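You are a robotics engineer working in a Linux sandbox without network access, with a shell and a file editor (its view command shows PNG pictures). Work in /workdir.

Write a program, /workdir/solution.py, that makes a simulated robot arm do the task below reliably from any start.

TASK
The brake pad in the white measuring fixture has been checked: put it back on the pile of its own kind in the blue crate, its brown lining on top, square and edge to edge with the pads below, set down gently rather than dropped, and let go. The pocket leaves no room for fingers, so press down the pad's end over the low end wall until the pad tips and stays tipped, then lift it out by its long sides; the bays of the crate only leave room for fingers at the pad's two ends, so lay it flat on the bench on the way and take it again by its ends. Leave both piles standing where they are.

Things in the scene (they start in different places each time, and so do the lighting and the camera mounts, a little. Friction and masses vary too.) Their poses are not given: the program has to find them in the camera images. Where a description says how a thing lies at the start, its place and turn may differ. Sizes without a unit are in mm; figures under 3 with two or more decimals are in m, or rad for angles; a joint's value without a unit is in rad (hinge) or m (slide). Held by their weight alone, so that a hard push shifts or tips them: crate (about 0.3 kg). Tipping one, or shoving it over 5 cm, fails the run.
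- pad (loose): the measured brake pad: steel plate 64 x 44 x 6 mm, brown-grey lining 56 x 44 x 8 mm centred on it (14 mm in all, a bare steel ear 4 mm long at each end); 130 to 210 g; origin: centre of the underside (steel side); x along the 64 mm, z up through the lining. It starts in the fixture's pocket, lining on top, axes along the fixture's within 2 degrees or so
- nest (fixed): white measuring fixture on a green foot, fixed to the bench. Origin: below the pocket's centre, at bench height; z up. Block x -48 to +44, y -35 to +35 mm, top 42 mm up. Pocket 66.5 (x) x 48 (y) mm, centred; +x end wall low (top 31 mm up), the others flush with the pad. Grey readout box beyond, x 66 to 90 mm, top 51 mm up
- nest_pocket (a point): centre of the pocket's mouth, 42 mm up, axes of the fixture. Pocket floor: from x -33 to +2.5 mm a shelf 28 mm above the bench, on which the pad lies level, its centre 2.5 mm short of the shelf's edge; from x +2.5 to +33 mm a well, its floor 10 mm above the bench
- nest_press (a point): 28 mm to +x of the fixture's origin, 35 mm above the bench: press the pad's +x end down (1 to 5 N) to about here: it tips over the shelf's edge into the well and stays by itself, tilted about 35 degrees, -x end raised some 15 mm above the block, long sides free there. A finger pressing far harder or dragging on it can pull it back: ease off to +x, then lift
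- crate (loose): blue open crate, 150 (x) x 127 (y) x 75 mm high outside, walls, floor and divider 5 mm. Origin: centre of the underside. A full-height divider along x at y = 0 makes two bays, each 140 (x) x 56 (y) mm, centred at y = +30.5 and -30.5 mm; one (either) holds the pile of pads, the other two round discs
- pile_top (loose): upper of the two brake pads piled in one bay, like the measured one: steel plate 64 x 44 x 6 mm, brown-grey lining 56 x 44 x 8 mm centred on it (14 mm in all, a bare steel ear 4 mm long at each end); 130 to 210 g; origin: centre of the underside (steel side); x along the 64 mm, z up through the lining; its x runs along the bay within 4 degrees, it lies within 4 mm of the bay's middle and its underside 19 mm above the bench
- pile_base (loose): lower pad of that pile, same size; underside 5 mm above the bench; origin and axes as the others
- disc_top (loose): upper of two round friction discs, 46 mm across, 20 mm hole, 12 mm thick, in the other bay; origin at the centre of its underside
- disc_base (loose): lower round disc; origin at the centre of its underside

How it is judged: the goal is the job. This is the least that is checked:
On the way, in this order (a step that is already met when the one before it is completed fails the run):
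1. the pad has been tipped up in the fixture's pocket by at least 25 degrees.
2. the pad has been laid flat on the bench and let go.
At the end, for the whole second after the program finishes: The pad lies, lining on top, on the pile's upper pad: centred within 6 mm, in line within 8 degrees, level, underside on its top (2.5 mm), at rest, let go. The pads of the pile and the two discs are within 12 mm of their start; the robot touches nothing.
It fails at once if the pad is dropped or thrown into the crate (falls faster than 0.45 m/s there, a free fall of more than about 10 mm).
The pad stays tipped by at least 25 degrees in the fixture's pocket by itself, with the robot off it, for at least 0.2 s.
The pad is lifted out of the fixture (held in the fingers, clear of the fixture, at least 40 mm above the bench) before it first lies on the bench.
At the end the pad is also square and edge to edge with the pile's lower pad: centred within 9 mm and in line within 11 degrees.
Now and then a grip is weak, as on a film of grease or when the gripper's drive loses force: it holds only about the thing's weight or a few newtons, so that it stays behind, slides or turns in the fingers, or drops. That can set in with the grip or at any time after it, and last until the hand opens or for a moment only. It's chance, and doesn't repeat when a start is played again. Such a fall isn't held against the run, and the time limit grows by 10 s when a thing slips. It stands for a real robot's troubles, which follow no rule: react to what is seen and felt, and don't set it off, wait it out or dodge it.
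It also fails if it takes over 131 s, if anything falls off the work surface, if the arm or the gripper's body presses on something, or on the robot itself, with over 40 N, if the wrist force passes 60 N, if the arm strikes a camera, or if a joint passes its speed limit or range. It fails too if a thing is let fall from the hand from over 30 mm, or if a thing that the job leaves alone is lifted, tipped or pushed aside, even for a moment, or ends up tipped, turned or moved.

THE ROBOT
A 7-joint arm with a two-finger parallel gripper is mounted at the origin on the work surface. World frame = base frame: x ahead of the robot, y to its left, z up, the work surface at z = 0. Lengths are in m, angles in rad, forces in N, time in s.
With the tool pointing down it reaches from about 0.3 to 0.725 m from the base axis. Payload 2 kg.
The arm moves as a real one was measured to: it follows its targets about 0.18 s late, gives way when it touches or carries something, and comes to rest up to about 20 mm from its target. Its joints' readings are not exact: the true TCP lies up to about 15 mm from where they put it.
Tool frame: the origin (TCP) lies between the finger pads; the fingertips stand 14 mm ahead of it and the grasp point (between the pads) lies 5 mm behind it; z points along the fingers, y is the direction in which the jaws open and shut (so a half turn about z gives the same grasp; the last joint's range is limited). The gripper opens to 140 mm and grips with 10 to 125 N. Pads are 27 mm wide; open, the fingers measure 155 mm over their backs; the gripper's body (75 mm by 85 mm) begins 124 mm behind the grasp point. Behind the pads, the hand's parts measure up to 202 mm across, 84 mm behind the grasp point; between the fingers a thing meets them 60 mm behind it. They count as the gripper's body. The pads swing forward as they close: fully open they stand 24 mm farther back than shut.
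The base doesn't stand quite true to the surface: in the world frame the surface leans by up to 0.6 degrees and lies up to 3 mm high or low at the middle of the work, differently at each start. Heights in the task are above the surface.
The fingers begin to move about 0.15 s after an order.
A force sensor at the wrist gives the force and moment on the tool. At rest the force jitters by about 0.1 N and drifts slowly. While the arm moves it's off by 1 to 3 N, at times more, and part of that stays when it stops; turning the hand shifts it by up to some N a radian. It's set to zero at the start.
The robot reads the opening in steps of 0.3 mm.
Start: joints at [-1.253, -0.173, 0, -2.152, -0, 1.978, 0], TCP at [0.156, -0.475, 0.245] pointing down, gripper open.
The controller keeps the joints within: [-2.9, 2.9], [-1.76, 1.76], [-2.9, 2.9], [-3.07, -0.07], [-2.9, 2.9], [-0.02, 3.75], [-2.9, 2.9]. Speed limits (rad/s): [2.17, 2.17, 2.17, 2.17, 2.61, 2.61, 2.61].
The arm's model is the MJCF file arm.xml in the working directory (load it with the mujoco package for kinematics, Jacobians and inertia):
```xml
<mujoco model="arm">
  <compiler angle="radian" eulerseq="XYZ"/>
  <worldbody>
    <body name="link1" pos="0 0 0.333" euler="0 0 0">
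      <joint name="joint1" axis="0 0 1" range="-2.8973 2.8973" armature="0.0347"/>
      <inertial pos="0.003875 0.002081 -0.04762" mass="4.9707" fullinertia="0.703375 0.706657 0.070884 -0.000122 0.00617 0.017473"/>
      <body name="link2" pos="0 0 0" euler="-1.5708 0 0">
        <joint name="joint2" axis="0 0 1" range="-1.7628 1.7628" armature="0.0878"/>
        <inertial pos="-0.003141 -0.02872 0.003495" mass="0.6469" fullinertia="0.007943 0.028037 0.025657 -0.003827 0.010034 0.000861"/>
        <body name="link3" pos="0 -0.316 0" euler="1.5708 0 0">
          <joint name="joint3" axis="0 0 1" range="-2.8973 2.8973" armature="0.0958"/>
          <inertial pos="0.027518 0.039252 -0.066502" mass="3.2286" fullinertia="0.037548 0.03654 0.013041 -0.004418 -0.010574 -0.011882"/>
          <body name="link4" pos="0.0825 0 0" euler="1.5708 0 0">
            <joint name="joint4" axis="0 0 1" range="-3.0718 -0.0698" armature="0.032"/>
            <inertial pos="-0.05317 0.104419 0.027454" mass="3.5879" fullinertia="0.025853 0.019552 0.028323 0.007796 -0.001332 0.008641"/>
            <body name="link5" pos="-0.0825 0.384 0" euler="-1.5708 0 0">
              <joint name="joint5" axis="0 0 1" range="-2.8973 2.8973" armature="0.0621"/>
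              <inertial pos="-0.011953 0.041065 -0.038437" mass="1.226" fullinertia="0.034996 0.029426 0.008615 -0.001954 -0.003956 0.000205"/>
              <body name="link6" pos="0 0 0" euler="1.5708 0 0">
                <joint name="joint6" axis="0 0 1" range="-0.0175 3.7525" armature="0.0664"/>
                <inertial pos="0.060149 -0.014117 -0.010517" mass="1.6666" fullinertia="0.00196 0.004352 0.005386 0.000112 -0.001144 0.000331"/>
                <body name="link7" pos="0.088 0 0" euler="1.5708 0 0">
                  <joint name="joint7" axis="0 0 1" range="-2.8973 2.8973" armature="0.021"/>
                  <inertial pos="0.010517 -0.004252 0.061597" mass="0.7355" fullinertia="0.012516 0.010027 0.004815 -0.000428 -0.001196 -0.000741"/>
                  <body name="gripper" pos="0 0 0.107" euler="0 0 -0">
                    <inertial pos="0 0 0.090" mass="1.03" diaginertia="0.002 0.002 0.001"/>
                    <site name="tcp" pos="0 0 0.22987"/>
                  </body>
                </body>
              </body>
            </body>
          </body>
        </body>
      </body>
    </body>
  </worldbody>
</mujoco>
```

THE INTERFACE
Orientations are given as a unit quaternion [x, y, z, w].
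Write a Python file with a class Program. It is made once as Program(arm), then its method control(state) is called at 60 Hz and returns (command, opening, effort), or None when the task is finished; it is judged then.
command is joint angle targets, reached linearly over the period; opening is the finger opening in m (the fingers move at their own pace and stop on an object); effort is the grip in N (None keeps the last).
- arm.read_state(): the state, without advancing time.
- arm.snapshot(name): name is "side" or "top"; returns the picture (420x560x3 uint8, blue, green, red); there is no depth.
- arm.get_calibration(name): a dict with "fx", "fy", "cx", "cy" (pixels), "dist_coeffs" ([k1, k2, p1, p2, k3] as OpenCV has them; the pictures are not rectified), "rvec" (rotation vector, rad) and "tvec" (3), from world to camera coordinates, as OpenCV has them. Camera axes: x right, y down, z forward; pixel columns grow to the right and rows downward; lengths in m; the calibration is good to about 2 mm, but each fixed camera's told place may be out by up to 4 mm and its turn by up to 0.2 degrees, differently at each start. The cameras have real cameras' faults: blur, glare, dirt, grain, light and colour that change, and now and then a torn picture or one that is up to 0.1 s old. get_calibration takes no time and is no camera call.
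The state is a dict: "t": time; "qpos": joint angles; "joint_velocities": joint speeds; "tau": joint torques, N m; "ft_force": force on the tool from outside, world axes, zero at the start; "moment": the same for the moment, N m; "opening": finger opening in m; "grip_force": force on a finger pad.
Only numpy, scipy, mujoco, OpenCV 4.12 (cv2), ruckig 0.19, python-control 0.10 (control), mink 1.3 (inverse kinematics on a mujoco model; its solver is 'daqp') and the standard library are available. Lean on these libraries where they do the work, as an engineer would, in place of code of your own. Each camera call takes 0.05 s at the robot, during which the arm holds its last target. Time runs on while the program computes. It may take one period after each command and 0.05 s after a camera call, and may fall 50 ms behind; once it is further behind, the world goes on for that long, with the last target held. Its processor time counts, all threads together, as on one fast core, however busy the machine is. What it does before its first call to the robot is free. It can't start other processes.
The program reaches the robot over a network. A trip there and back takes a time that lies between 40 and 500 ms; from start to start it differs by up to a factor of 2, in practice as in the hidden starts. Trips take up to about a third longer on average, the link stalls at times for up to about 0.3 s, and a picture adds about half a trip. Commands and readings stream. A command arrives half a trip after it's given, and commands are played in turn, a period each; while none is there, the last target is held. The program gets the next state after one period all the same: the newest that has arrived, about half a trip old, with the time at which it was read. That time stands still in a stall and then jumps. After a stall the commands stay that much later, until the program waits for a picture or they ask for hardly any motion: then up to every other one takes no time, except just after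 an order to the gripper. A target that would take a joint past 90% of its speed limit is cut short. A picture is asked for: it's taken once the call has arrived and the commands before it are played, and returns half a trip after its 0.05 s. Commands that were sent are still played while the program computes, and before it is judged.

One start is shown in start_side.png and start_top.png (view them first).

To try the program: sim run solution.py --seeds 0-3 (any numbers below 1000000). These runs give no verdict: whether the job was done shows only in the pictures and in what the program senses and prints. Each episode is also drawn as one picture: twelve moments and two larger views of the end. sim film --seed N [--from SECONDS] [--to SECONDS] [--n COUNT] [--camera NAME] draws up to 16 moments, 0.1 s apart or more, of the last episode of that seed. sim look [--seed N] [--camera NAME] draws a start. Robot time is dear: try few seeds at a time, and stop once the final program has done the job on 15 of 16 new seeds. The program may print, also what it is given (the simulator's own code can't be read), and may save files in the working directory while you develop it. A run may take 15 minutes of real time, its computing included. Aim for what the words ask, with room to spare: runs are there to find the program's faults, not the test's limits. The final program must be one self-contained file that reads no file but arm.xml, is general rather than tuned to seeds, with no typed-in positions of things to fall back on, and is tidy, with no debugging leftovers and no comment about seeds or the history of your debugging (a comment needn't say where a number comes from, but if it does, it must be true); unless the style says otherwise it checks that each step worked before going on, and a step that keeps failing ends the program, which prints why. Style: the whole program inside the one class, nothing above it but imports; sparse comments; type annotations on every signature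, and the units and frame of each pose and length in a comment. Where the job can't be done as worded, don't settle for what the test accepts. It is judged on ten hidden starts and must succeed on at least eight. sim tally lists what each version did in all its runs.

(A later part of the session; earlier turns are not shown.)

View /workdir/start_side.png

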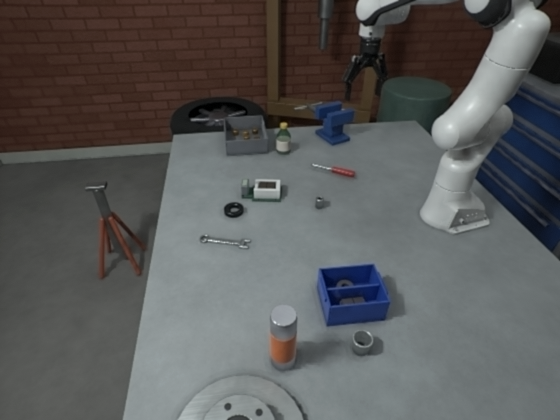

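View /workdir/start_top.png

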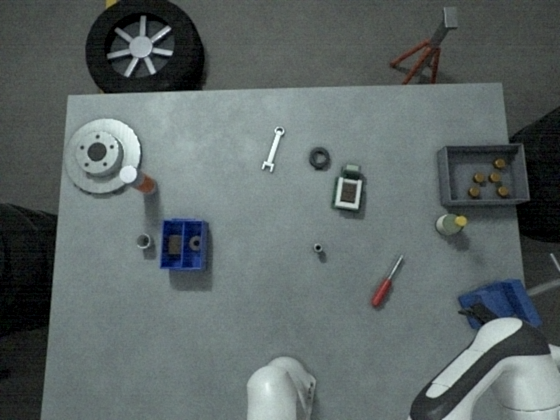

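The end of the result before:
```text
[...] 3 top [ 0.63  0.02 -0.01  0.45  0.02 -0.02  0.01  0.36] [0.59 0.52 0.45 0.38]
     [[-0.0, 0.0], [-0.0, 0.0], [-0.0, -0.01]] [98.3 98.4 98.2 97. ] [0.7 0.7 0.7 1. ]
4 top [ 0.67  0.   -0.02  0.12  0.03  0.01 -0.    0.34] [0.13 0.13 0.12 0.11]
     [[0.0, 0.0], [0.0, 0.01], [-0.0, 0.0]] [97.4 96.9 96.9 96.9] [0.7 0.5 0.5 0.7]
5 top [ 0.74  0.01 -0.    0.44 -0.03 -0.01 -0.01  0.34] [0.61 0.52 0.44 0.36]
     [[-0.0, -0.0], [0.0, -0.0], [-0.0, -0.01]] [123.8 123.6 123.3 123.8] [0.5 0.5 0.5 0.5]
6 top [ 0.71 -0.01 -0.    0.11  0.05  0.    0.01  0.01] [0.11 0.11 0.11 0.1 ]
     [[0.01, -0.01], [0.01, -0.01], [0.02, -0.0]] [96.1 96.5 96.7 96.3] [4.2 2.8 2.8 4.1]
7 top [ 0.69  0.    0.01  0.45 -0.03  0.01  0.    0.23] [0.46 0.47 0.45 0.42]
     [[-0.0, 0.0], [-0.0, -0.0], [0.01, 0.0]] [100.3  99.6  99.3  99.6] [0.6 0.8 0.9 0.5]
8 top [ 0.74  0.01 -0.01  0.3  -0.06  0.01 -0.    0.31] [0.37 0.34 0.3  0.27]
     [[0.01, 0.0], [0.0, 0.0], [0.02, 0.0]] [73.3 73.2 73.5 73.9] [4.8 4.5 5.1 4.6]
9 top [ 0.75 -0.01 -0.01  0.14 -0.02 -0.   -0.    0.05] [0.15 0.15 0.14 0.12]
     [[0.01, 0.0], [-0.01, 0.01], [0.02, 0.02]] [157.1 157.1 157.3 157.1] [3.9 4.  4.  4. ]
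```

```bash
cd /workdir/dev; cat > vis5.py <<'E'
from vis4 import *
ST=(.001,.001,.015)
for s in range(10):
    v,im=load(s);c=np.array(C0[s]);I=im['top']
    b=v.ortho('top',I,c,np.arange(-.2,.2,.005),np.arange(-.2,.2,.005),0);wb=np.median(b.reshape(-1,3),0);I=I/wb
    F=feat(I);sh=[];B=(0.85,2.5)
    p=patch(v,'top',F,corners(frame(*c),(-78,78,-70,70,0,75)),5)
    sc=lambda x:[(frame(*x),CR+GR)]+[(frame(*x)@frame(0,y,0),[(-25,25,-22,22,5,31,12+(y>0))]) for y in(-.0305,.0305)]
    c,q,it=fit2(p,sc,c,ST,iters=15,show=sh,blur=B);print(s,np.round(c,4),q,it,[np.round((fit2(p,sc,c,ST,iters=15,wt=wt,blur=B)[0]-c)*[1e3,1e3,57],1) for wt in((1,0),(0,1))]);C=frame(*c)
    print('    blur',np.array([fit2(p,sc,c,ST,iters=0,blur=b)[1] for b in((.6,2),(.8,2.4),(1,2.8),(1.2,3.2))]).T.round(3).tolist())
    res=[]
    for y in(-.0305,.0305):
        p=patch(v,'top',F,corners(C@frame(0,y,0),(-46,46,-28,28,33,33)),3);sc=lambda x:[(C,CR),(C@frame(*x,.019),V.PAD),(C@frame(*x,.005),V.PAD)]
        x,q,it=fit2(p,sc,(0,y,0),ST,iters=12,blur=B);print('  pile',np.round((x-[0,y,0])*[1e3,1e3,57.3],1),q,it,[np.round((fit2(p,sc,x,ST,wt=wt,blur=B)[0]-[0,y,0])*[1e3,1e3,57.3],1) for wt in((1,0),(0,1))]);res.append((q[1],x))
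E
OMP_NUM_THREADS=1 python vis5.py
```

```text
0 [ 0.5816 -0.2284  0.182 ] [0.893 0.992] 6 [array([-0.1,  3.4,  0.1]), array([-0.1, -0.1, -0. ])]
    blur [[0.896, 0.899, 0.9, 0.9], [0.987, 0.992, 0.991, 0.986]]
  pile [-0.5  0.2  1.4] [0.683 0.966] 12 [array([ 2.2, -4.7,  0. ]), array([-0.1,  0.4,  4.3])]
  pile [-2.8  1.1  5. ] [0.921 0.986] 12 [array([-1.8,  1.4,  5.1]), array([-3. ,  1.1,  4.3])]
1 [ 0.5653  0.3382 -0.069 ] [0.783 0.965] 6 [array([-0.2, -3.1, -0.6]), array([0. , 0.5, 0.1])]
    blur [[0.78, 0.79, 0.795, 0.797], [0.959, 0.967, 0.97, 0.97]]
  pile [-3.4  0.9 -3.7] [0.751 0.97 ] 12 [array([-3.1, -1.9,  2.9]), array([-3.1,  1.9, -4.8])]
  pile [ 0.2 -2.5  8.6] [0.562 0.886] 12 [array([  1.3, -11.4,   2.3]), array([-1.5,  1.3,  3.9])]
2 [ 0.4512 -0.3117 -0.3588] [0.885 0.978] 7 [array([-0.9, -1.1,  0.2]), array([ 0.2,  0.4, -0. ])]
    blur [[0.889, 0.892, 0.893, 0.892], [0.975, 0.979, 0.977, 0.971]]
  pile [1.  0.9 2. ] [0.826 0.976] 12 [array([1.1, 4. , 1. ]), array([3.1, 1.1, 2.8])]
  pile [0.4 1.4 8.9] [0.93  0.956] 12 [array([ 3.1,  3.3, 13.9]), array([0.1, 1.4, 8.1])]
3 [ 0.5782  0.118  -0.2743] [0.895 0.968] 4 [array([-0.6, -1.4,  0. ]), array([0.2, 1. , 0.1])]
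    blur [[0.901, 0.904, 0.906, 0.907], [0.965, 0.971, 0.971, 0.968]]
  pile [ 3.1  2.1 -4.1] [0.724 0.965] 12 [array([  4. , -11.1,  -3.8]), array([  2.6,   1.7, -14.9])]
  pile [0.9 5.4 0.7] [0.678 0.96 ] 12 [array([  0.6, -10. ,  -1.2]), array([ 1.2,  5.1, -0.4])]
4 [ 0.639  -0.2494 -0.2626] [0.889 0.956] 15 [array([-0.3,  2. ,  0.1]), array([ 0.5, -2.7,  0.1])]
    blur [[0.888, 0.892, 0.894, 0.894], [0.957, 0.964, 0.965, 0.964]]
  pile [ 9.  -4.4  6.2] [0.775 0.976] 12 [array([ 8.7, -2.1,  2.1]), array([ 7.7, -4.5,  4.7])]
  pile [-1.9  0.2 -2.3] [0.502 0.981] 12 [array([ 4.2,  3.2, -3.8]), array([-2.9, -0.3, -3. ])]
5 [ 0.5436 -0.2101 -0.225 ] [0.87  0.989] 10 [array([ 0.5, -2.5,  0.5]), array([-0.4,  0.1, -0.1])]
    blur [[0.876, 0.879, 0.88, 0.88], [0.982, 0.989, 0.989, 0.985]]
  pile [-1.9  1.8  0.9] [0.852 0.986] 12 [array([-0.1,  3.3, -1.6]), array([-1.6,  1.4,  2. ])]
  pile [-0.3 -0.2 -1.8] [0.886 0.948] 12 [array([ 4.5,  0.4, -1.6]), array([-0.5, -0.4, -2.6])]
6 [ 0.6147 -0.1824 -0.1409] [0.891 0.972] 4 [array([1.4, 3.3, 0.3]), array([-0.3, -0.5, -0.1])]
    blur [[0.889, 0.892, 0.894, 0.896], [0.968, 0.974, 0.974, 0.971]]
  pile [-5.5 -0.1  0.1] [0.626 0.981] 12 [array([-5.5,  5.7,  2. ]), array([-5.1, -0.4,  0.1])]
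  pile [2.6 1.4 3.9] [0.68  0.943] 12 [array([6.5, 2.6, 0.8]), array([2.3, 1.3, 5.4])]
7 [ 0.4133 -0.301  -0.2892] [0.877 0.985] 5 [array([ 1.4,  3.8, -0.2]), array([-0.1,  0.1,  0. ])]
    blur [[0.877, 0.88, 0.882, 0.883], [0.978, 0.985, 0.985, 0.981]]
  pile [-2.2 -1.1  1.2] [0.7   0.991] 12 [array([-3.6,  2.5, -1.9]), array([-2.3, -1.2,  1.2])]
  pile [-1.3  3.4 19.8] [0.751 0.969] 12 [array([ 0.8,  1.9, 20.9]), array([-1.7,  4.7, 26. ])]
8 [ 0.5639 -0.3291 -0.1017] [0.905 0.973] 9 [array([0.5, 1. , 0.4]), array([-0.3, -0.5, -0.3])]
    blur [[0.903, 0.908, 0.911, 0.913], [0.97, 0.975, 0.975, 0.971]]
  pile [-1.4  1.9  4.9] [0.669 0.906] 12 [array([-0.4,  9.8, -4.3]), array([ 0.6, -0.9, 12.5])]
  pile [-2.5 -0.2 -1.2] [0.804 0.963] 12 [array([-2.5,  4.9,  0.9]), array([-3.8, -3. ,  1.4])]
9 [0.573  0.2312 0.3345] [0.87  0.978] 8 [array([ 1.2, -2. , -0.2]), array([-1.1,  1.5,  0.1])]
    blur [[0.874, 0.877, 0.879, 0.88], [0.973, 0.978, 0.976, 0.97]]
  pile [ 3.7 -2.4  0.3] [0.777 0.981] 12 [array([  5.1, -13.4,   1. ]), array([ 4. ,  1.9, -0.3])]
  pile [-0.3  2.6 -1.6] [0.649 0.962] 12 [array([ 1.3,  0.5, -9.8]), array([-2.4,  2.9,  1.5])]
```

```bash
cd /workdir/dev; cat > prof.py <<'E'
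from vis4 import *
import matplotlib.pyplot as plt
CC=[[0.5816,-0.2284,0.182],[0.5653,0.3382,-0.069],[0.4512,-0.3117,-0.3588],[0.5782,0.118,-0.2743],[0.639,-0.2494,-0.2626],[0.5436,-0.2101,-0.225],[0.6147,-0.1824,-0.1409],[0.4133,-0.301,-0.2892],[0.5639,-0.3291,-0.1017],[0.573,0.2312,0.3345]]
fig,ax=plt.subplots(5,2,figsize=(20,19));ax=ax.ravel()
for s in range(10):
    v,im=load(s);c=np.array(CC[s]);I=im['top']
    b=v.ortho('top',I,c,np.arange(-.2,.2,.005),np.arange(-.2,.2,.005),0);wb=np.median(b.reshape(-1,3),0);I=I/wb;F=feat(I)
    ys=np.arange(-.1,.1,.0005);e=np.linalg.inv(frame(*c))@[*v.cam['top']['eye'],1]
    def up(y,z):return (e[1]+(y/1e3-e[1])*(e[2]-.075)/(e[2]-z/1e3))*1e3
    x0=(e[0]+(0-e[0])*(e[2]-.075)/(e[2]-.033))
    for xs,ls in((np.arange(-.018,.018,.002)+x0,'-'),(np.arange(-.065,-.05,.002),':')):
        o=v.ortho('top',F,c,xs,ys,.075).mean(0);ax[s].plot(ys*1e3,o[:,0],'k'+ls,ys*1e3,o[:,1],'b'+ls)
    for a,b in((-63.5,-58.5),(-2.5,2.5),(58.5,63.5)):
        ax[s].axvspan(a,b,color='y',alpha=.4)
        if e[1]>0:ax[s].axvspan(b,up(b,0 if b>60 else 5),color='g',alpha=.15)
        else:ax[s].axvspan(up(a,0 if a<-60 else 5),a,color='g',alpha=.15)
    for y in(-52.5,-8.5,8.5,52.5):ax[s].axvline(up(y,33),color='r',lw=.7)
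    ax[s].set_title(s);ax[s].set_xlim(-95,95)
plt.tight_layout();plt.savefig('p.png',dpi=90)
E
python prof.py
```

View /workdir/dev/p.png

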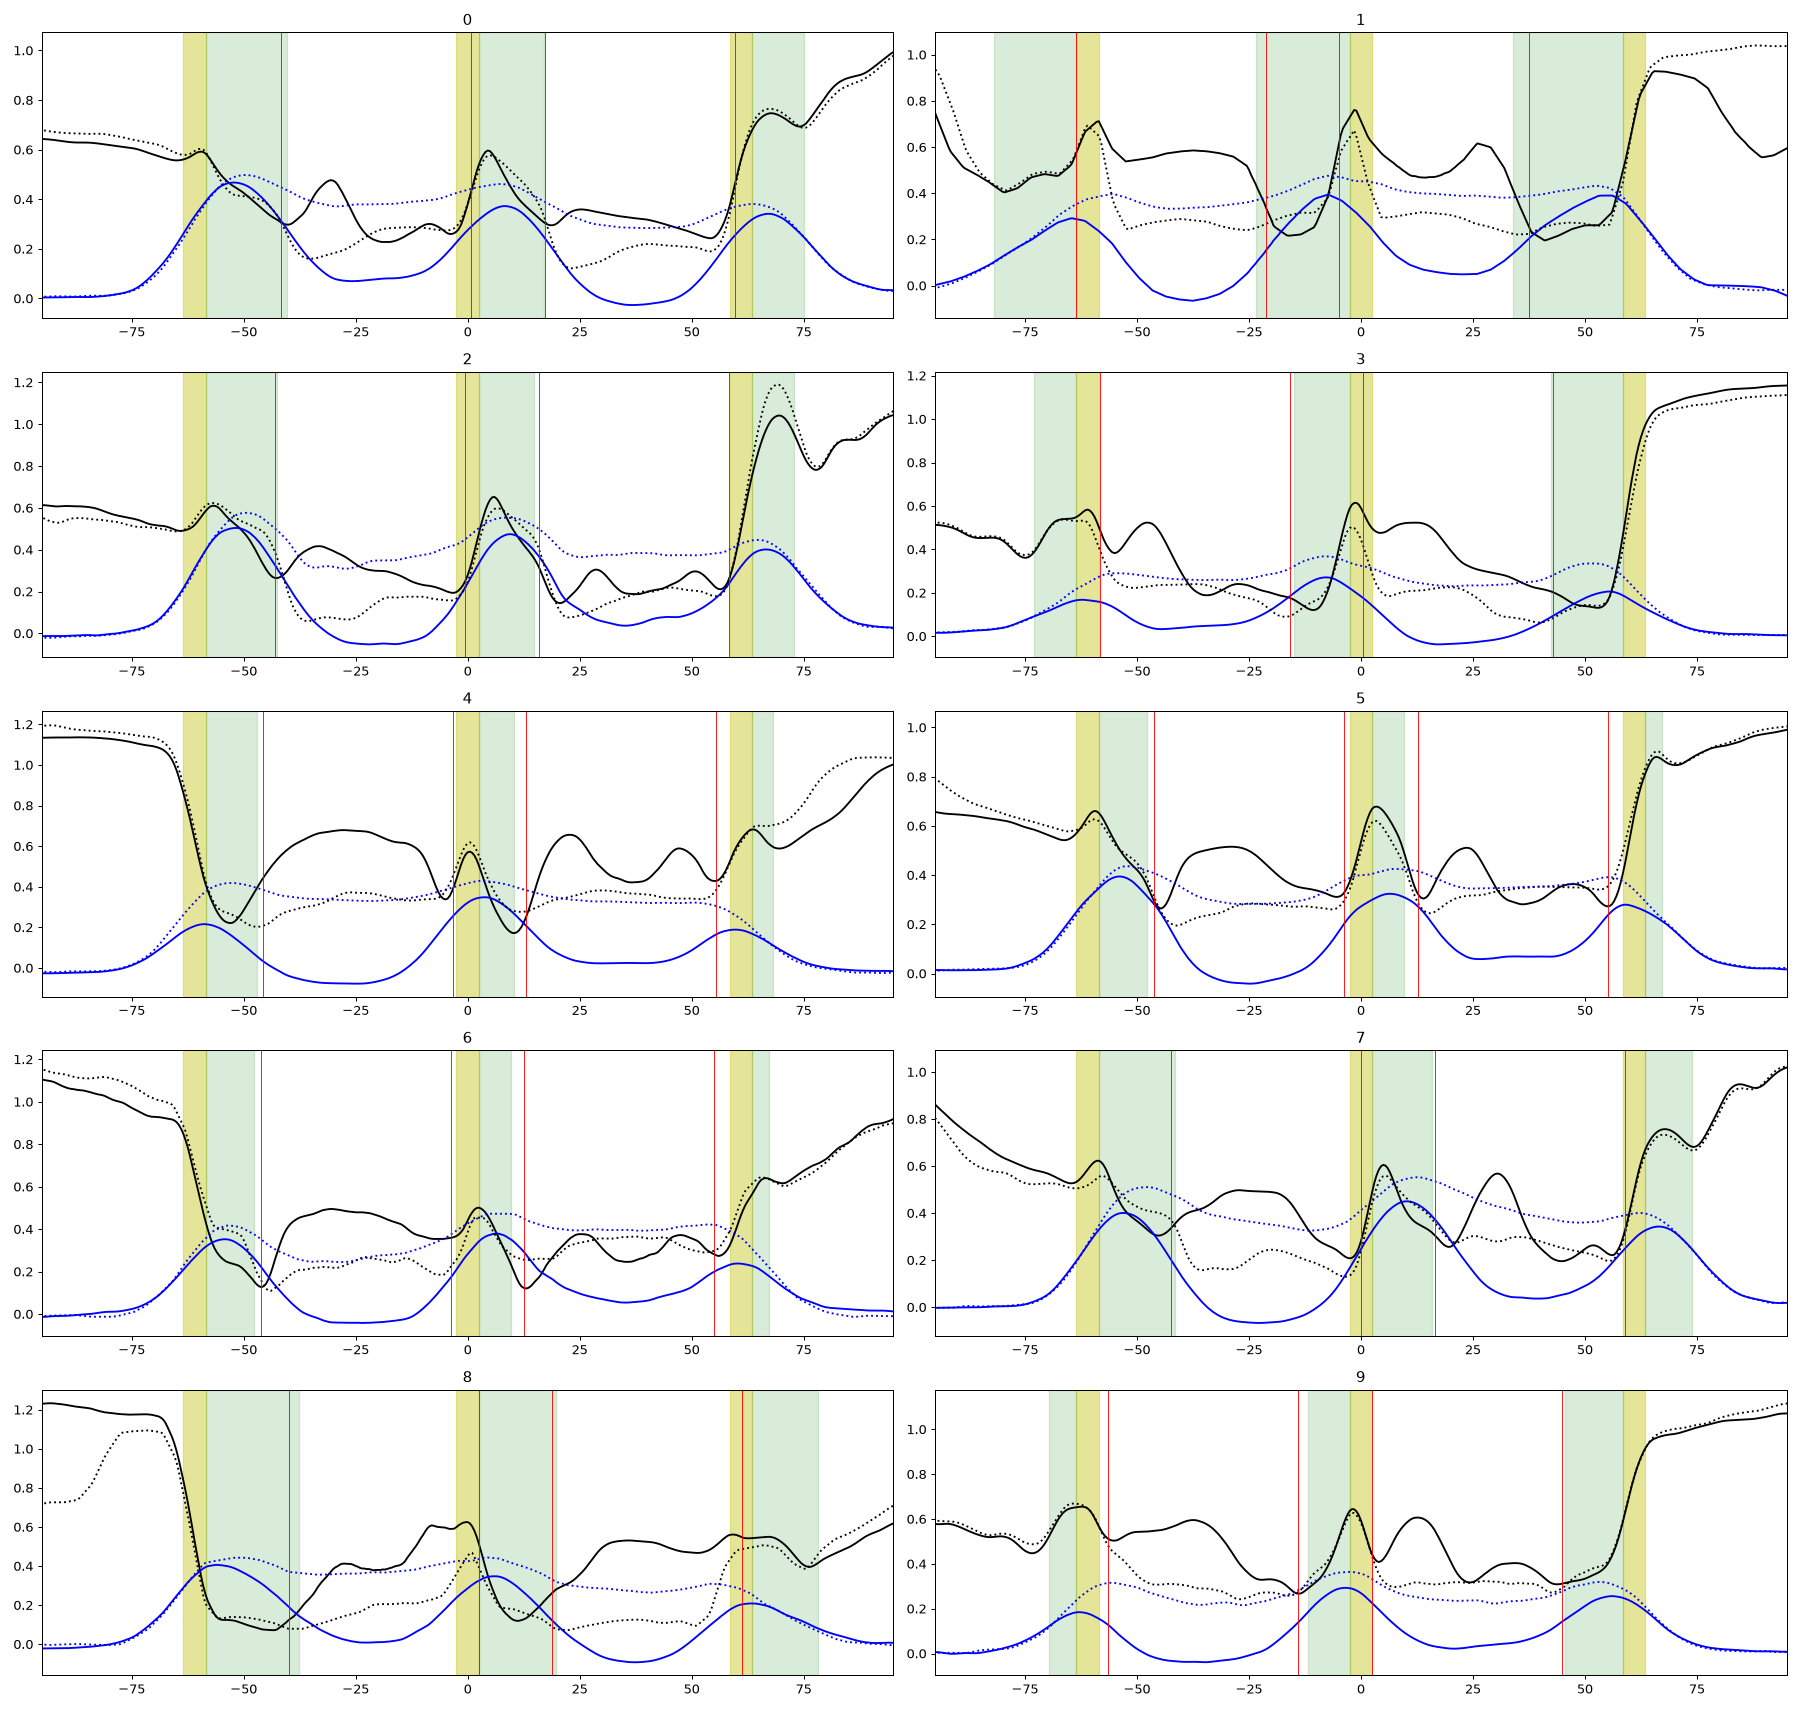

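```bash
cd /workdir; cat > solution.py <<'E'
from collections import deque
from collections.abc import Callable, Generator, Sequence
from typing import Any

import cv2
import mink
import mujoco
import numpy as np
import ruckig
from scipy.spatial.transform import Rotation


class Program:
    """Tips the brake pad out of its fixture, regrasps it on the bench and stacks it in the crate.

    Units are m, rad, N and s, except for the box models (mm). "Scene" is the world frame as the
    top camera sees it, with the bench at z = 0; touches teach the arm how its readings map to it.
    A hand pose is [x, y, z, yaw, pitch] in the scene: the tip of the shut fingers, the heading of
    the tool's x axis, and the lean about the jaw axis (0 = pointing down).
    A place is [x, y, yaw] in the scene. A frame is a 4x4 transform from a thing to the scene.
    """

    Steps = Generator[None, None, Any]

    class Failed(Exception):
        """The job cannot go on."""

    class Lost(Exception):
        """The pad is no longer in the fingers."""

    DT = 1 / 60
    MAX_LAG = 60  # periods from a command to the reading that shows it
    TIP = 0.014  # m from the TCP to the shut fingertips, along the tool's z
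    FINGER = np.array([0.0135, 0.0075])  # m, half sizes of the shut fingers along the tool's x, y
    GRIP = 60.0  # N
    PAD_WEIGHT = 1.7  # N

    # The arm's drive, identified from its joint torques: springs and dampers in the joints and
    # at the flange, and dry friction about a bias (N m; both are refined while running).
    JOINT_K = np.diag([40.0, 30, 50, 25, 35, 25, 10])
    JOINT_D = np.diag([4.0, 6, 5, 5, 3, 2, 1])
    FLANGE_K = np.diag([400.0, 400, 400, 15, 15, 15])
    FLANGE_D = np.diag([37.0, 37, 37, 2, 2, 2])
    BIAS = np.array([-0.3, -1.1, 0.1, 1.1, 0.0, -0.05, 0.0])
    FRICTION = np.array([0.8, 1.15, 0.8, 1.0, 0.6, 0.55, 0.5])
    JOINT_TOLERANCE = np.array([0.8, 0.8, 2, 0.8, 2, 2, 4]) * 1e-3  # rad

    def __init__(self, arm: Any) -> None:
        cv2.setNumThreads(1)
        self.arm = arm
        self.model = mujoco.MjModel.from_xml_path("arm.xml")
        self.data = mujoco.MjData(self.model)
        self.ik = mink.Configuration(self.model)
        self.hand_task = mink.FrameTask("tcp", "site", position_cost=1.0, orientation_cost=0.3)
        self.elbow_task = mink.PostureTask(self.model, cost=[0, 0, 0.01, 0, 0, 0, 0])
        self.elbow_task.set_target(np.zeros(7))
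        self.ik_limits = [mink.ConfigurationLimit(self.model, min_distance_from_limits=0.05)]
        self.planner = ruckig.Ruckig(5, self.DT)
        self.plan = ruckig.InputParameter(5)
        self.plan.synchronization = ruckig.Synchronization.Phase
        self.plan.max_acceleration = [0.7, 0.7, 0.7, 3.0, 2.0]
        self.plan.max_jerk = [5.0, 5.0, 5.0, 20.0, 15.0]
        self.planned = ruckig.OutputParameter(5)

        # Reading errors: 7 joint offsets (rad), then per scene axis a shift (m) and its x, y slopes.
        self.errors = np.zeros(16)
        self.errors_cov = np.diag(np.r_[[0.005] * 7, [0.003, 0.004, 0.004] * 2, 0.003, 0.007, 0.007] ** 2)

        self.friction = np.c_[self.BIAS, self.FRICTION]
        self.friction_cov = np.tile(np.diag([0.1, 0.03]), (7, 1, 1))
        self.drive = np.zeros(7)
        self.lag = self.MAX_LAG // 2
        self.lag_mean = np.zeros((self.MAX_LAG, 7))
        self.lag_misfit = np.zeros(self.MAX_LAG)
        self.torque_offset = np.zeros(7)
        self.touching = False
        self.quiet = 0
        self.load = 0.0
        self.held_width: float | None = None
        self.opening = 0.0
        self.effort = self.GRIP
        self.forces: deque[np.ndarray] = deque(maxlen=12)
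        self.script: Program.Steps | None = None

    def control(self, state: dict) -> tuple[np.ndarray, float, float] | None:
        if self.script is None:
            self._start(state)
            self.script = self._job()
        elif state["t"] > self.state["t"]:
            self._observe(state)
        try:
            next(self.script)
        except StopIteration:
            return None
        except self.Failed as reason:
            print(f"Stopped at {state['t']:.1f} s: {reason}")
            return None
        return self._command(), self.opening, self.effort

    # ---- Arm: kinematics and tracking ----

    @staticmethod
    def _frame(x: float, y: float, yaw: float = 0.0, z: float = 0.0, pitch: float = 0.0) -> np.ndarray:
        frame = np.eye(4)
        frame[:3, :3] = Rotation.from_euler("ZY", [yaw, pitch]).as_matrix()
        frame[:3, 3] = x, y, z
        return frame

    @staticmethod
    def _wrap(angle: float, period: float = 2 * np.pi) -> float:
        return (angle + period / 2) % period - period / 2

    @staticmethod
    def _swing(opening: float) -> float:
        """How far (m) the fingertips stand behind their shut place; they hang on 0.1 m links."""
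        return 0.1 * (np.sqrt(1 - 0.06**2) - np.sqrt(1 - (opening / 0.2 - 0.06) ** 2))

    def _kinematics(self, q: np.ndarray, at_flange: bool = False) -> tuple[np.ndarray, np.ndarray, np.ndarray]:
        """Position, tool axes and Jacobian of the fingertip (or flange) in the base frame."""
        self.data.qpos[:] = q
        mujoco.mj_kinematics(self.model, self.data)
        mujoco.mj_comPos(self.model, self.data)
        axes = self.data.site_xmat[0].reshape(3, 3).copy()
        body = self.data.body("gripper")
        point = body.xpos.copy() if at_flange else self.data.site_xpos[0] + self.TIP * axes[:, 2]
        jacobian = np.zeros((6, 7))
        mujoco.mj_jac(self.model, self.data, jacobian[:3], jacobian[3:], point, body.id)
        return point, axes, jacobian

    @staticmethod
    def _shift_basis(point: np.ndarray) -> np.ndarray:
        return np.kron(np.eye(3), [1.0, point[0] - 0.5, point[1]])

    def _hand(self, q: np.ndarray | None = None) -> np.ndarray:
        """Hand pose for joint readings q (default: the newest)."""
        point, axes, _ = self._kinematics((self.state["qpos"] if q is None else q) + self.errors[:7])
        yaw = np.arctan2(axes[0, 1], -axes[1, 1])
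        pitch = -np.arcsin(axes[2, 0])
        return np.r_[point + self._shift_basis(point) @ self.errors[7:], yaw, pitch]

    def _learn(self, direction: np.ndarray, value: float, sigma: float, q: np.ndarray) -> None:
        """Kalman update of the reading errors: at readings q, direction @ hand pose [:4] was value."""
        point, _, jacobian = self._kinematics(q)
        row = np.r_[direction @ jacobian[[0, 1, 2, 5]], direction[:3] @ self._shift_basis(point)]
        surprise = self._wrap(value - direction @ self._hand(q)[:4])
        gain = self.errors_cov @ row / (row @ self.errors_cov @ row + sigma**2)
        before = self._hand(self.q_ref)
        self.errors = self.errors + gain * surprise
        self.errors_cov = self.errors_cov - np.outer(gain, row @ self.errors_cov)
        change = self._hand(self.q_ref) - before
        change[3] = self._wrap(change[3])
        self._anchor(self.goal + change)

    def _solve(self, pose: np.ndarray, iterations: int) -> np.ndarray:
        """Joint readings for a hand pose, close to the last solution."""
        axes = self._frame(0, 0, pose[3], 0, pose[4])[:3, :3] * [1, -1, -1]
        tcp = pose[:3] - self._shift_basis(pose) @ self.errors[7:] - self.TIP * axes[:, 2]
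        self.hand_task.set_target(mink.SE3.from_rotation_and_translation(mink.SO3.from_matrix(axes), tcp))
        for _ in range(iterations):
            speed = mink.solve_ik(self.ik, [self.hand_task, self.elbow_task], self.DT, "daqp",
                                  damping=1e-5, limits=self.ik_limits)
            self.ik.integrate_inplace(speed, self.DT)
        return self.ik.q - self.errors[:7]

    def _start(self, state: dict) -> None:
        self.state = state
        self.forces.append(state["ft_force"])
        self.sent = np.tile(state["qpos"], (self.MAX_LAG, 1))
        self.ik.update(state["qpos"])
        self._anchor(self._hand())

    def _anchor(self, pose: np.ndarray) -> None:
        """Restart the reference at rest at a hand pose."""
        self.goal = np.array(pose)
        self.plan.current_position = self.plan.target_position = list(pose)
        self.plan.current_velocity = self.plan.current_acceleration = [0.0] * 5
        self.plan.max_velocity = [0.1] * 5
        self.planner.reset()
        self.arrived = True
        self.q_ref, self.v_ref = self._solve(self.goal, 8), np.zeros(7)
        self.wanted = np.tile(self.q_ref, (self.MAX_LAG, 1))
        self.quiet = self.lag + 12

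    def _dynamics(self, q: np.ndarray, v: np.ndarray, a: np.ndarray) -> tuple[np.ndarray, ...]:
        """Joint stiffness, damping, gravity torque, and torque for inertia and the load."""
        tip_jacobian = self._kinematics(q)[2]
        jacobian = self._kinematics(q, at_flange=True)[2]
        torques = np.zeros((2, 7))
        for out, scale in zip(torques, (0, 1)):
            self.data.qvel[:], self.data.qacc[:] = scale * v, scale * a
            mujoco.mj_comVel(self.model, self.data)
            mujoco.mj_rne(self.model, self.data, 1, out)
        moving = torques[1] - torques[0] + self.model.dof_armature * a + tip_jacobian[2] * self.load
        return (self.JOINT_K + jacobian.T @ self.FLANGE_K @ jacobian,
                self.JOINT_D + jacobian.T @ self.FLANGE_D @ jacobian, torques[0], moving)

    def _observe(self, state: dict) -> None:
        """Track the link's lag and the joints' friction from the measured torques."""
        q, v = state["qpos"], state["joint_velocities"]
        a = (v - self.state["joint_velocities"]) / max(state["t"] - self.state["t"], self.DT)
        self.state = state
        self.forces.append(state["ft_force"])
        stiffness, damping, gravity, moving = self._dynamics(q, v, a)

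        misfit = state["tau"] - gravity + damping @ v - (self.sent - q) @ stiffness - self.lag_mean
        self.lag_mean += 0.03 * misfit
        self.lag_misfit += 0.06 * ((misfit**2).sum(axis=1) - self.lag_misfit)
        if self.lag_misfit[self.lag] > 1.2 * self.lag_misfit.min():
            self.lag = int(self.lag_misfit.argmin())
        if np.abs(v).max() < 0.15:
            self.torque_offset += np.clip(0.05 * (self.lag_mean[self.lag] - self.torque_offset), -0.005, 0.005)

        if self.touching or self.quiet:
            return
        rub = state["tau"] - gravity - moving
        for j in range(7):
            self.friction_cov[j] += np.diag([3e-5 + 2e-3 * np.abs(v).max(), 3e-6])
            bias, level = self.friction[j]
            sliding = abs(v[j]) > 0.005
            if sliding or abs(rub[j] - bias) > level:
                row = np.array([1.0, np.sign(v[j] if sliding else rub[j] - bias)])
                spread = self.friction_cov[j] @ row
                gain = spread / (row @ spread + 0.03 + 0.3 * a @ a + v @ v)
                self.friction[j] += gain * np.clip(rub[j] - row @ self.friction[j], -0.4, 0.4)
                self.friction_cov[j] -= np.outer(gain, spread)

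    def _command(self) -> np.ndarray:
        """Joint targets that make the springy, sticky arm follow the reference."""
        self.arrived = self.planner.update(self.plan, self.planned) == ruckig.Result.Finished
        self.planned.pass_to_input(self.plan)
        q = self._solve(np.array(self.planned.new_position), 2)
        v = (q - self.q_ref) / self.DT
        stiffness, damping, _, moving = self._dynamics(q, v, np.clip((v - self.v_ref) / self.DT, -6, 6))
        self.q_ref, self.v_ref = q, v

        error = self.wanted[self.lag] - self.state["qpos"]
        if self.touching or self.quiet:
            error = np.zeros(7)
        self.quiet = max(self.quiet - 1, 0)
        pull = np.clip((v / 1.5 + error) / self.JOINT_TOLERANCE, -1, 1) ** 3
        self.drive += 0.4 * (pull - self.drive)
        torque = damping @ v + moving + self.friction[:, 0] + self.friction[:, 1] * self.drive - self.torque_offset
        command = q + np.linalg.solve(stiffness, torque)
        command = self.sent[0] + np.clip(command - self.sent[0], -1.8 * self.DT, 1.8 * self.DT)
        self.sent = np.vstack([command, self.sent[:-1]])
        self.wanted = np.vstack([q, self.wanted[:-1]])
        return command

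    # ---- Arm: moves ----

    def _tick(self) -> Steps:
        yield
        if self.held_width is not None and self.state["opening"] < self.held_width - 0.012:
            raise self.Lost

    def _wait(self, seconds: float) -> Steps:
        for _ in range(round(seconds / self.DT)):
            yield from self._tick()

    def _aim(self, pose: Sequence[float], speed: float) -> None:
        self.goal = np.array(pose, dtype=float)
        self.plan.target_position = list(self.goal)
        self.plan.max_velocity = [speed] * 3 + [1.2, 0.8]
        self.arrived = False

    def _move(self, pose: Sequence[float], speed: float = 0.3, blend: float = 0.0) -> Steps:
        """Send the reference to a hand pose; with a blend (m), go on when it is that near."""
        self._aim(pose, speed)
        while not self.arrived:
            yield from self._tick()
            if np.linalg.norm((self.goal - self.plan.current_position) * [1, 1, 1, 0.05, 0.05]) < blend:
                return

    def _rise(self, z: float, speed: float = 0.15, blend: float = 0.0) -> Steps:
        yield from self._move([*self.goal[:2], z, *self.goal[3:]], speed, blend)

    def _settle(self, tolerance: float = 0.001, patience: float = 1.5) -> Steps:
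        """Wait until the readings show the hand at rest within tolerance (m) of its goal."""
        yield from self._wait(self.lag * self.DT)
        for _ in range(round(patience / self.DT)):
            near = np.linalg.norm(self._hand()[:3] - self.goal[:3]) < tolerance
            if near and np.abs(self.state["joint_velocities"]).max() < 0.02:
                return
            yield from self._tick()

    def _force(self, samples: int) -> np.ndarray:
        return np.mean(list(self.forces)[-samples:], axis=0)

    def _probe(self, direction: np.ndarray, reach: float, speed: float, force: float = 2.0) -> Steps:
        """Move along a unit direction (scene) until something resists; the joint readings then, or None."""
        self._aim(self.goal + np.r_[direction * reach, 0, 0], speed)
        rest, overdue = self._force(6), 0
        while overdue < self.lag + 10:
            yield from self._tick()
            overdue += self.arrived
            if (rest - self._force(3)) @ direction > force:
                ahead = (self.goal[:3] - self._hand()[:3]) @ direction
                self._anchor(self.goal - np.r_[direction * ahead, 0, 0])
                return self.state["qpos"]
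            rest += 0.01 * (self._force(1) - rest)
        return None
E
cat > dev/armsim.py <<'E'
import sys,numpy as np,mujoco,time,matplotlib.pyplot as plt
sys.path.insert(0,'/workdir');from solution import Program
class T(Program):
    def _job(s):
        yield from s._move([.45,.2,.27,.3,0],.4,.05);yield from s._move([.45,.2,.07,.3,0]);yield from s._settle()
        yield from s._probe(np.array([0,0,-1.]),.06,.015)
        yield from s._rise(.046);yield from s._move(s.goal+[.03,.01,0,0,0],.05);yield from s._settle()
        yield from s._probe(np.array([1,0,0.]),.02,.012);yield from s._rise(.06);yield from s._settle()
        yield from s._move([.5,0,.1,-1.57,-.63]);yield from s._rise(.05,.03);yield from s._settle()
        yield from s._move([.42,0,.1,0,0]);yield from s._rise(.05,.03);yield from s._settle();yield from s._rise(.054,.03);yield from s._settle();yield from s._wait(3)
rng=np.random.default_rng(int(sys.argv[1]));L=int(sys.argv[2])
m=mujoco.MjModel.from_xml_path('arm.xml');m.opt.timestep=1/600;m.opt.gravity[:]=0;d=mujoco.MjData(m);m.opt.noslip_iterations=5
m.dof_frictionloss[:]=Program.FRICTION*rng.uniform(.7,1.3,7);m.dof_solimp[:,:2]=.9999;m.dof_solref[:,0]=.004
mg=mujoco.MjModel.from_xml_path('arm.xml');dg=mujoco.MjData(mg)
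bias=Program.BIAS+rng.normal(0,.2,7)*[1,1,1,1,.2,.2,.2];d.qpos[:]=[-1.253,-.173,0,-2.152,0,1.978,0];mujoco.mj_forward(m,d)
P=T(None);cm=[d.qpos.copy()]*(L+1);tau=np.zeros(7);f=np.zeros(3);log=[];k=0;cpu=0
while True:
    dg.qpos[:]=d.qpos;mujoco.mj_forward(mg,dg)
    st=dict(t=k/60,qpos=d.qpos+rng.normal(0,2e-5,7),joint_velocities=d.qvel+rng.normal(0,8e-4,7),tau=tau+dg.qfrc_bias+[0,.2,0,0,0,-.03,0]+rng.normal(0,.05,7),ft_force=f+rng.normal(0,.2,3),opening=0,grip_force=0)
    t0=time.time();r=P.control(st);cpu+=time.time()-t0
    if r is None:break
    cm.append(r[0]);a,b=cm[-L-2],cm[-L-1];k+=1
    log.append((np.array(P.planned.new_position),P._hand(),P.lag,f.copy(),P.friction.copy(),d.qvel.copy(),d.qpos.copy()))
    for i in range(10):
        J=np.zeros((6,7));mujoco.mj_jac(m,d,J[:3],J[3:],d.body('gripper').xpos,d.body('gripper').id);Jt=np.zeros((3,7));mujoco.mj_jacSite(m,d,Jt,None,0)
        tau=(P.JOINT_K+J.T@P.FLANGE_K@J)@(a+(b-a)*(i+1)/10-d.qpos)-(P.JOINT_D+J.T@P.FLANGE_D@J)@d.qvel
        pen=.056-d.site_xpos[0,2];f=np.array([0,0,max(0,2e4*pen-100*(Jt@d.qvel)[2]) if pen>0 else 0])
        d.qfrc_applied[:]=tau-bias+Jt.T@f;mujoco.mj_step(m,d)
print(k/60,cpu/k,P.friction.T.round(2),bias.round(2),m.dof_frictionloss.round(2))
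R=np.array([l[0] for l in log]);H=np.array([l[1] for l in log]);t=np.arange(len(R))/60;fig,a=plt.subplots(6,1,figsize=(16,13),sharex=True)
a[0].plot(t,R[:,:3]);a[1].plot(t[L+1:],(H[L+1:]-R[:-L-1])[:,:3]*1e3);a[1].set_ylim(-5,5);a[2].plot(t[L+1:],(H[L+1:]-R[:-L-1])[:,3:]*57);a[2].set_ylim(-2,2);a[3].plot(t,[l[2] for l in log]);a[4].plot(t,[l[3] for l in log]);a[5].plot(t,[l[5] for l in log])
for x in a:x.grid()
plt.tight_layout();plt.savefig('dev/p.png',dpi=90)
E
python dev/armsim.py 1 28
```

View /workdir/dev/p.png

```text
23.35 0.0010025581234612694 [[-0.13 -0.87  0.1   1.06  0.02 -0.12 -0.05]
 [ 0.82  1.47  0.8   1.24  0.56  0.54  0.58]] [-0.18 -1.03  0.16  1.11  0.02 -0.08 -0.01] [0.81 1.46 0.63 1.27 0.53 0.52 0.6 ]
```

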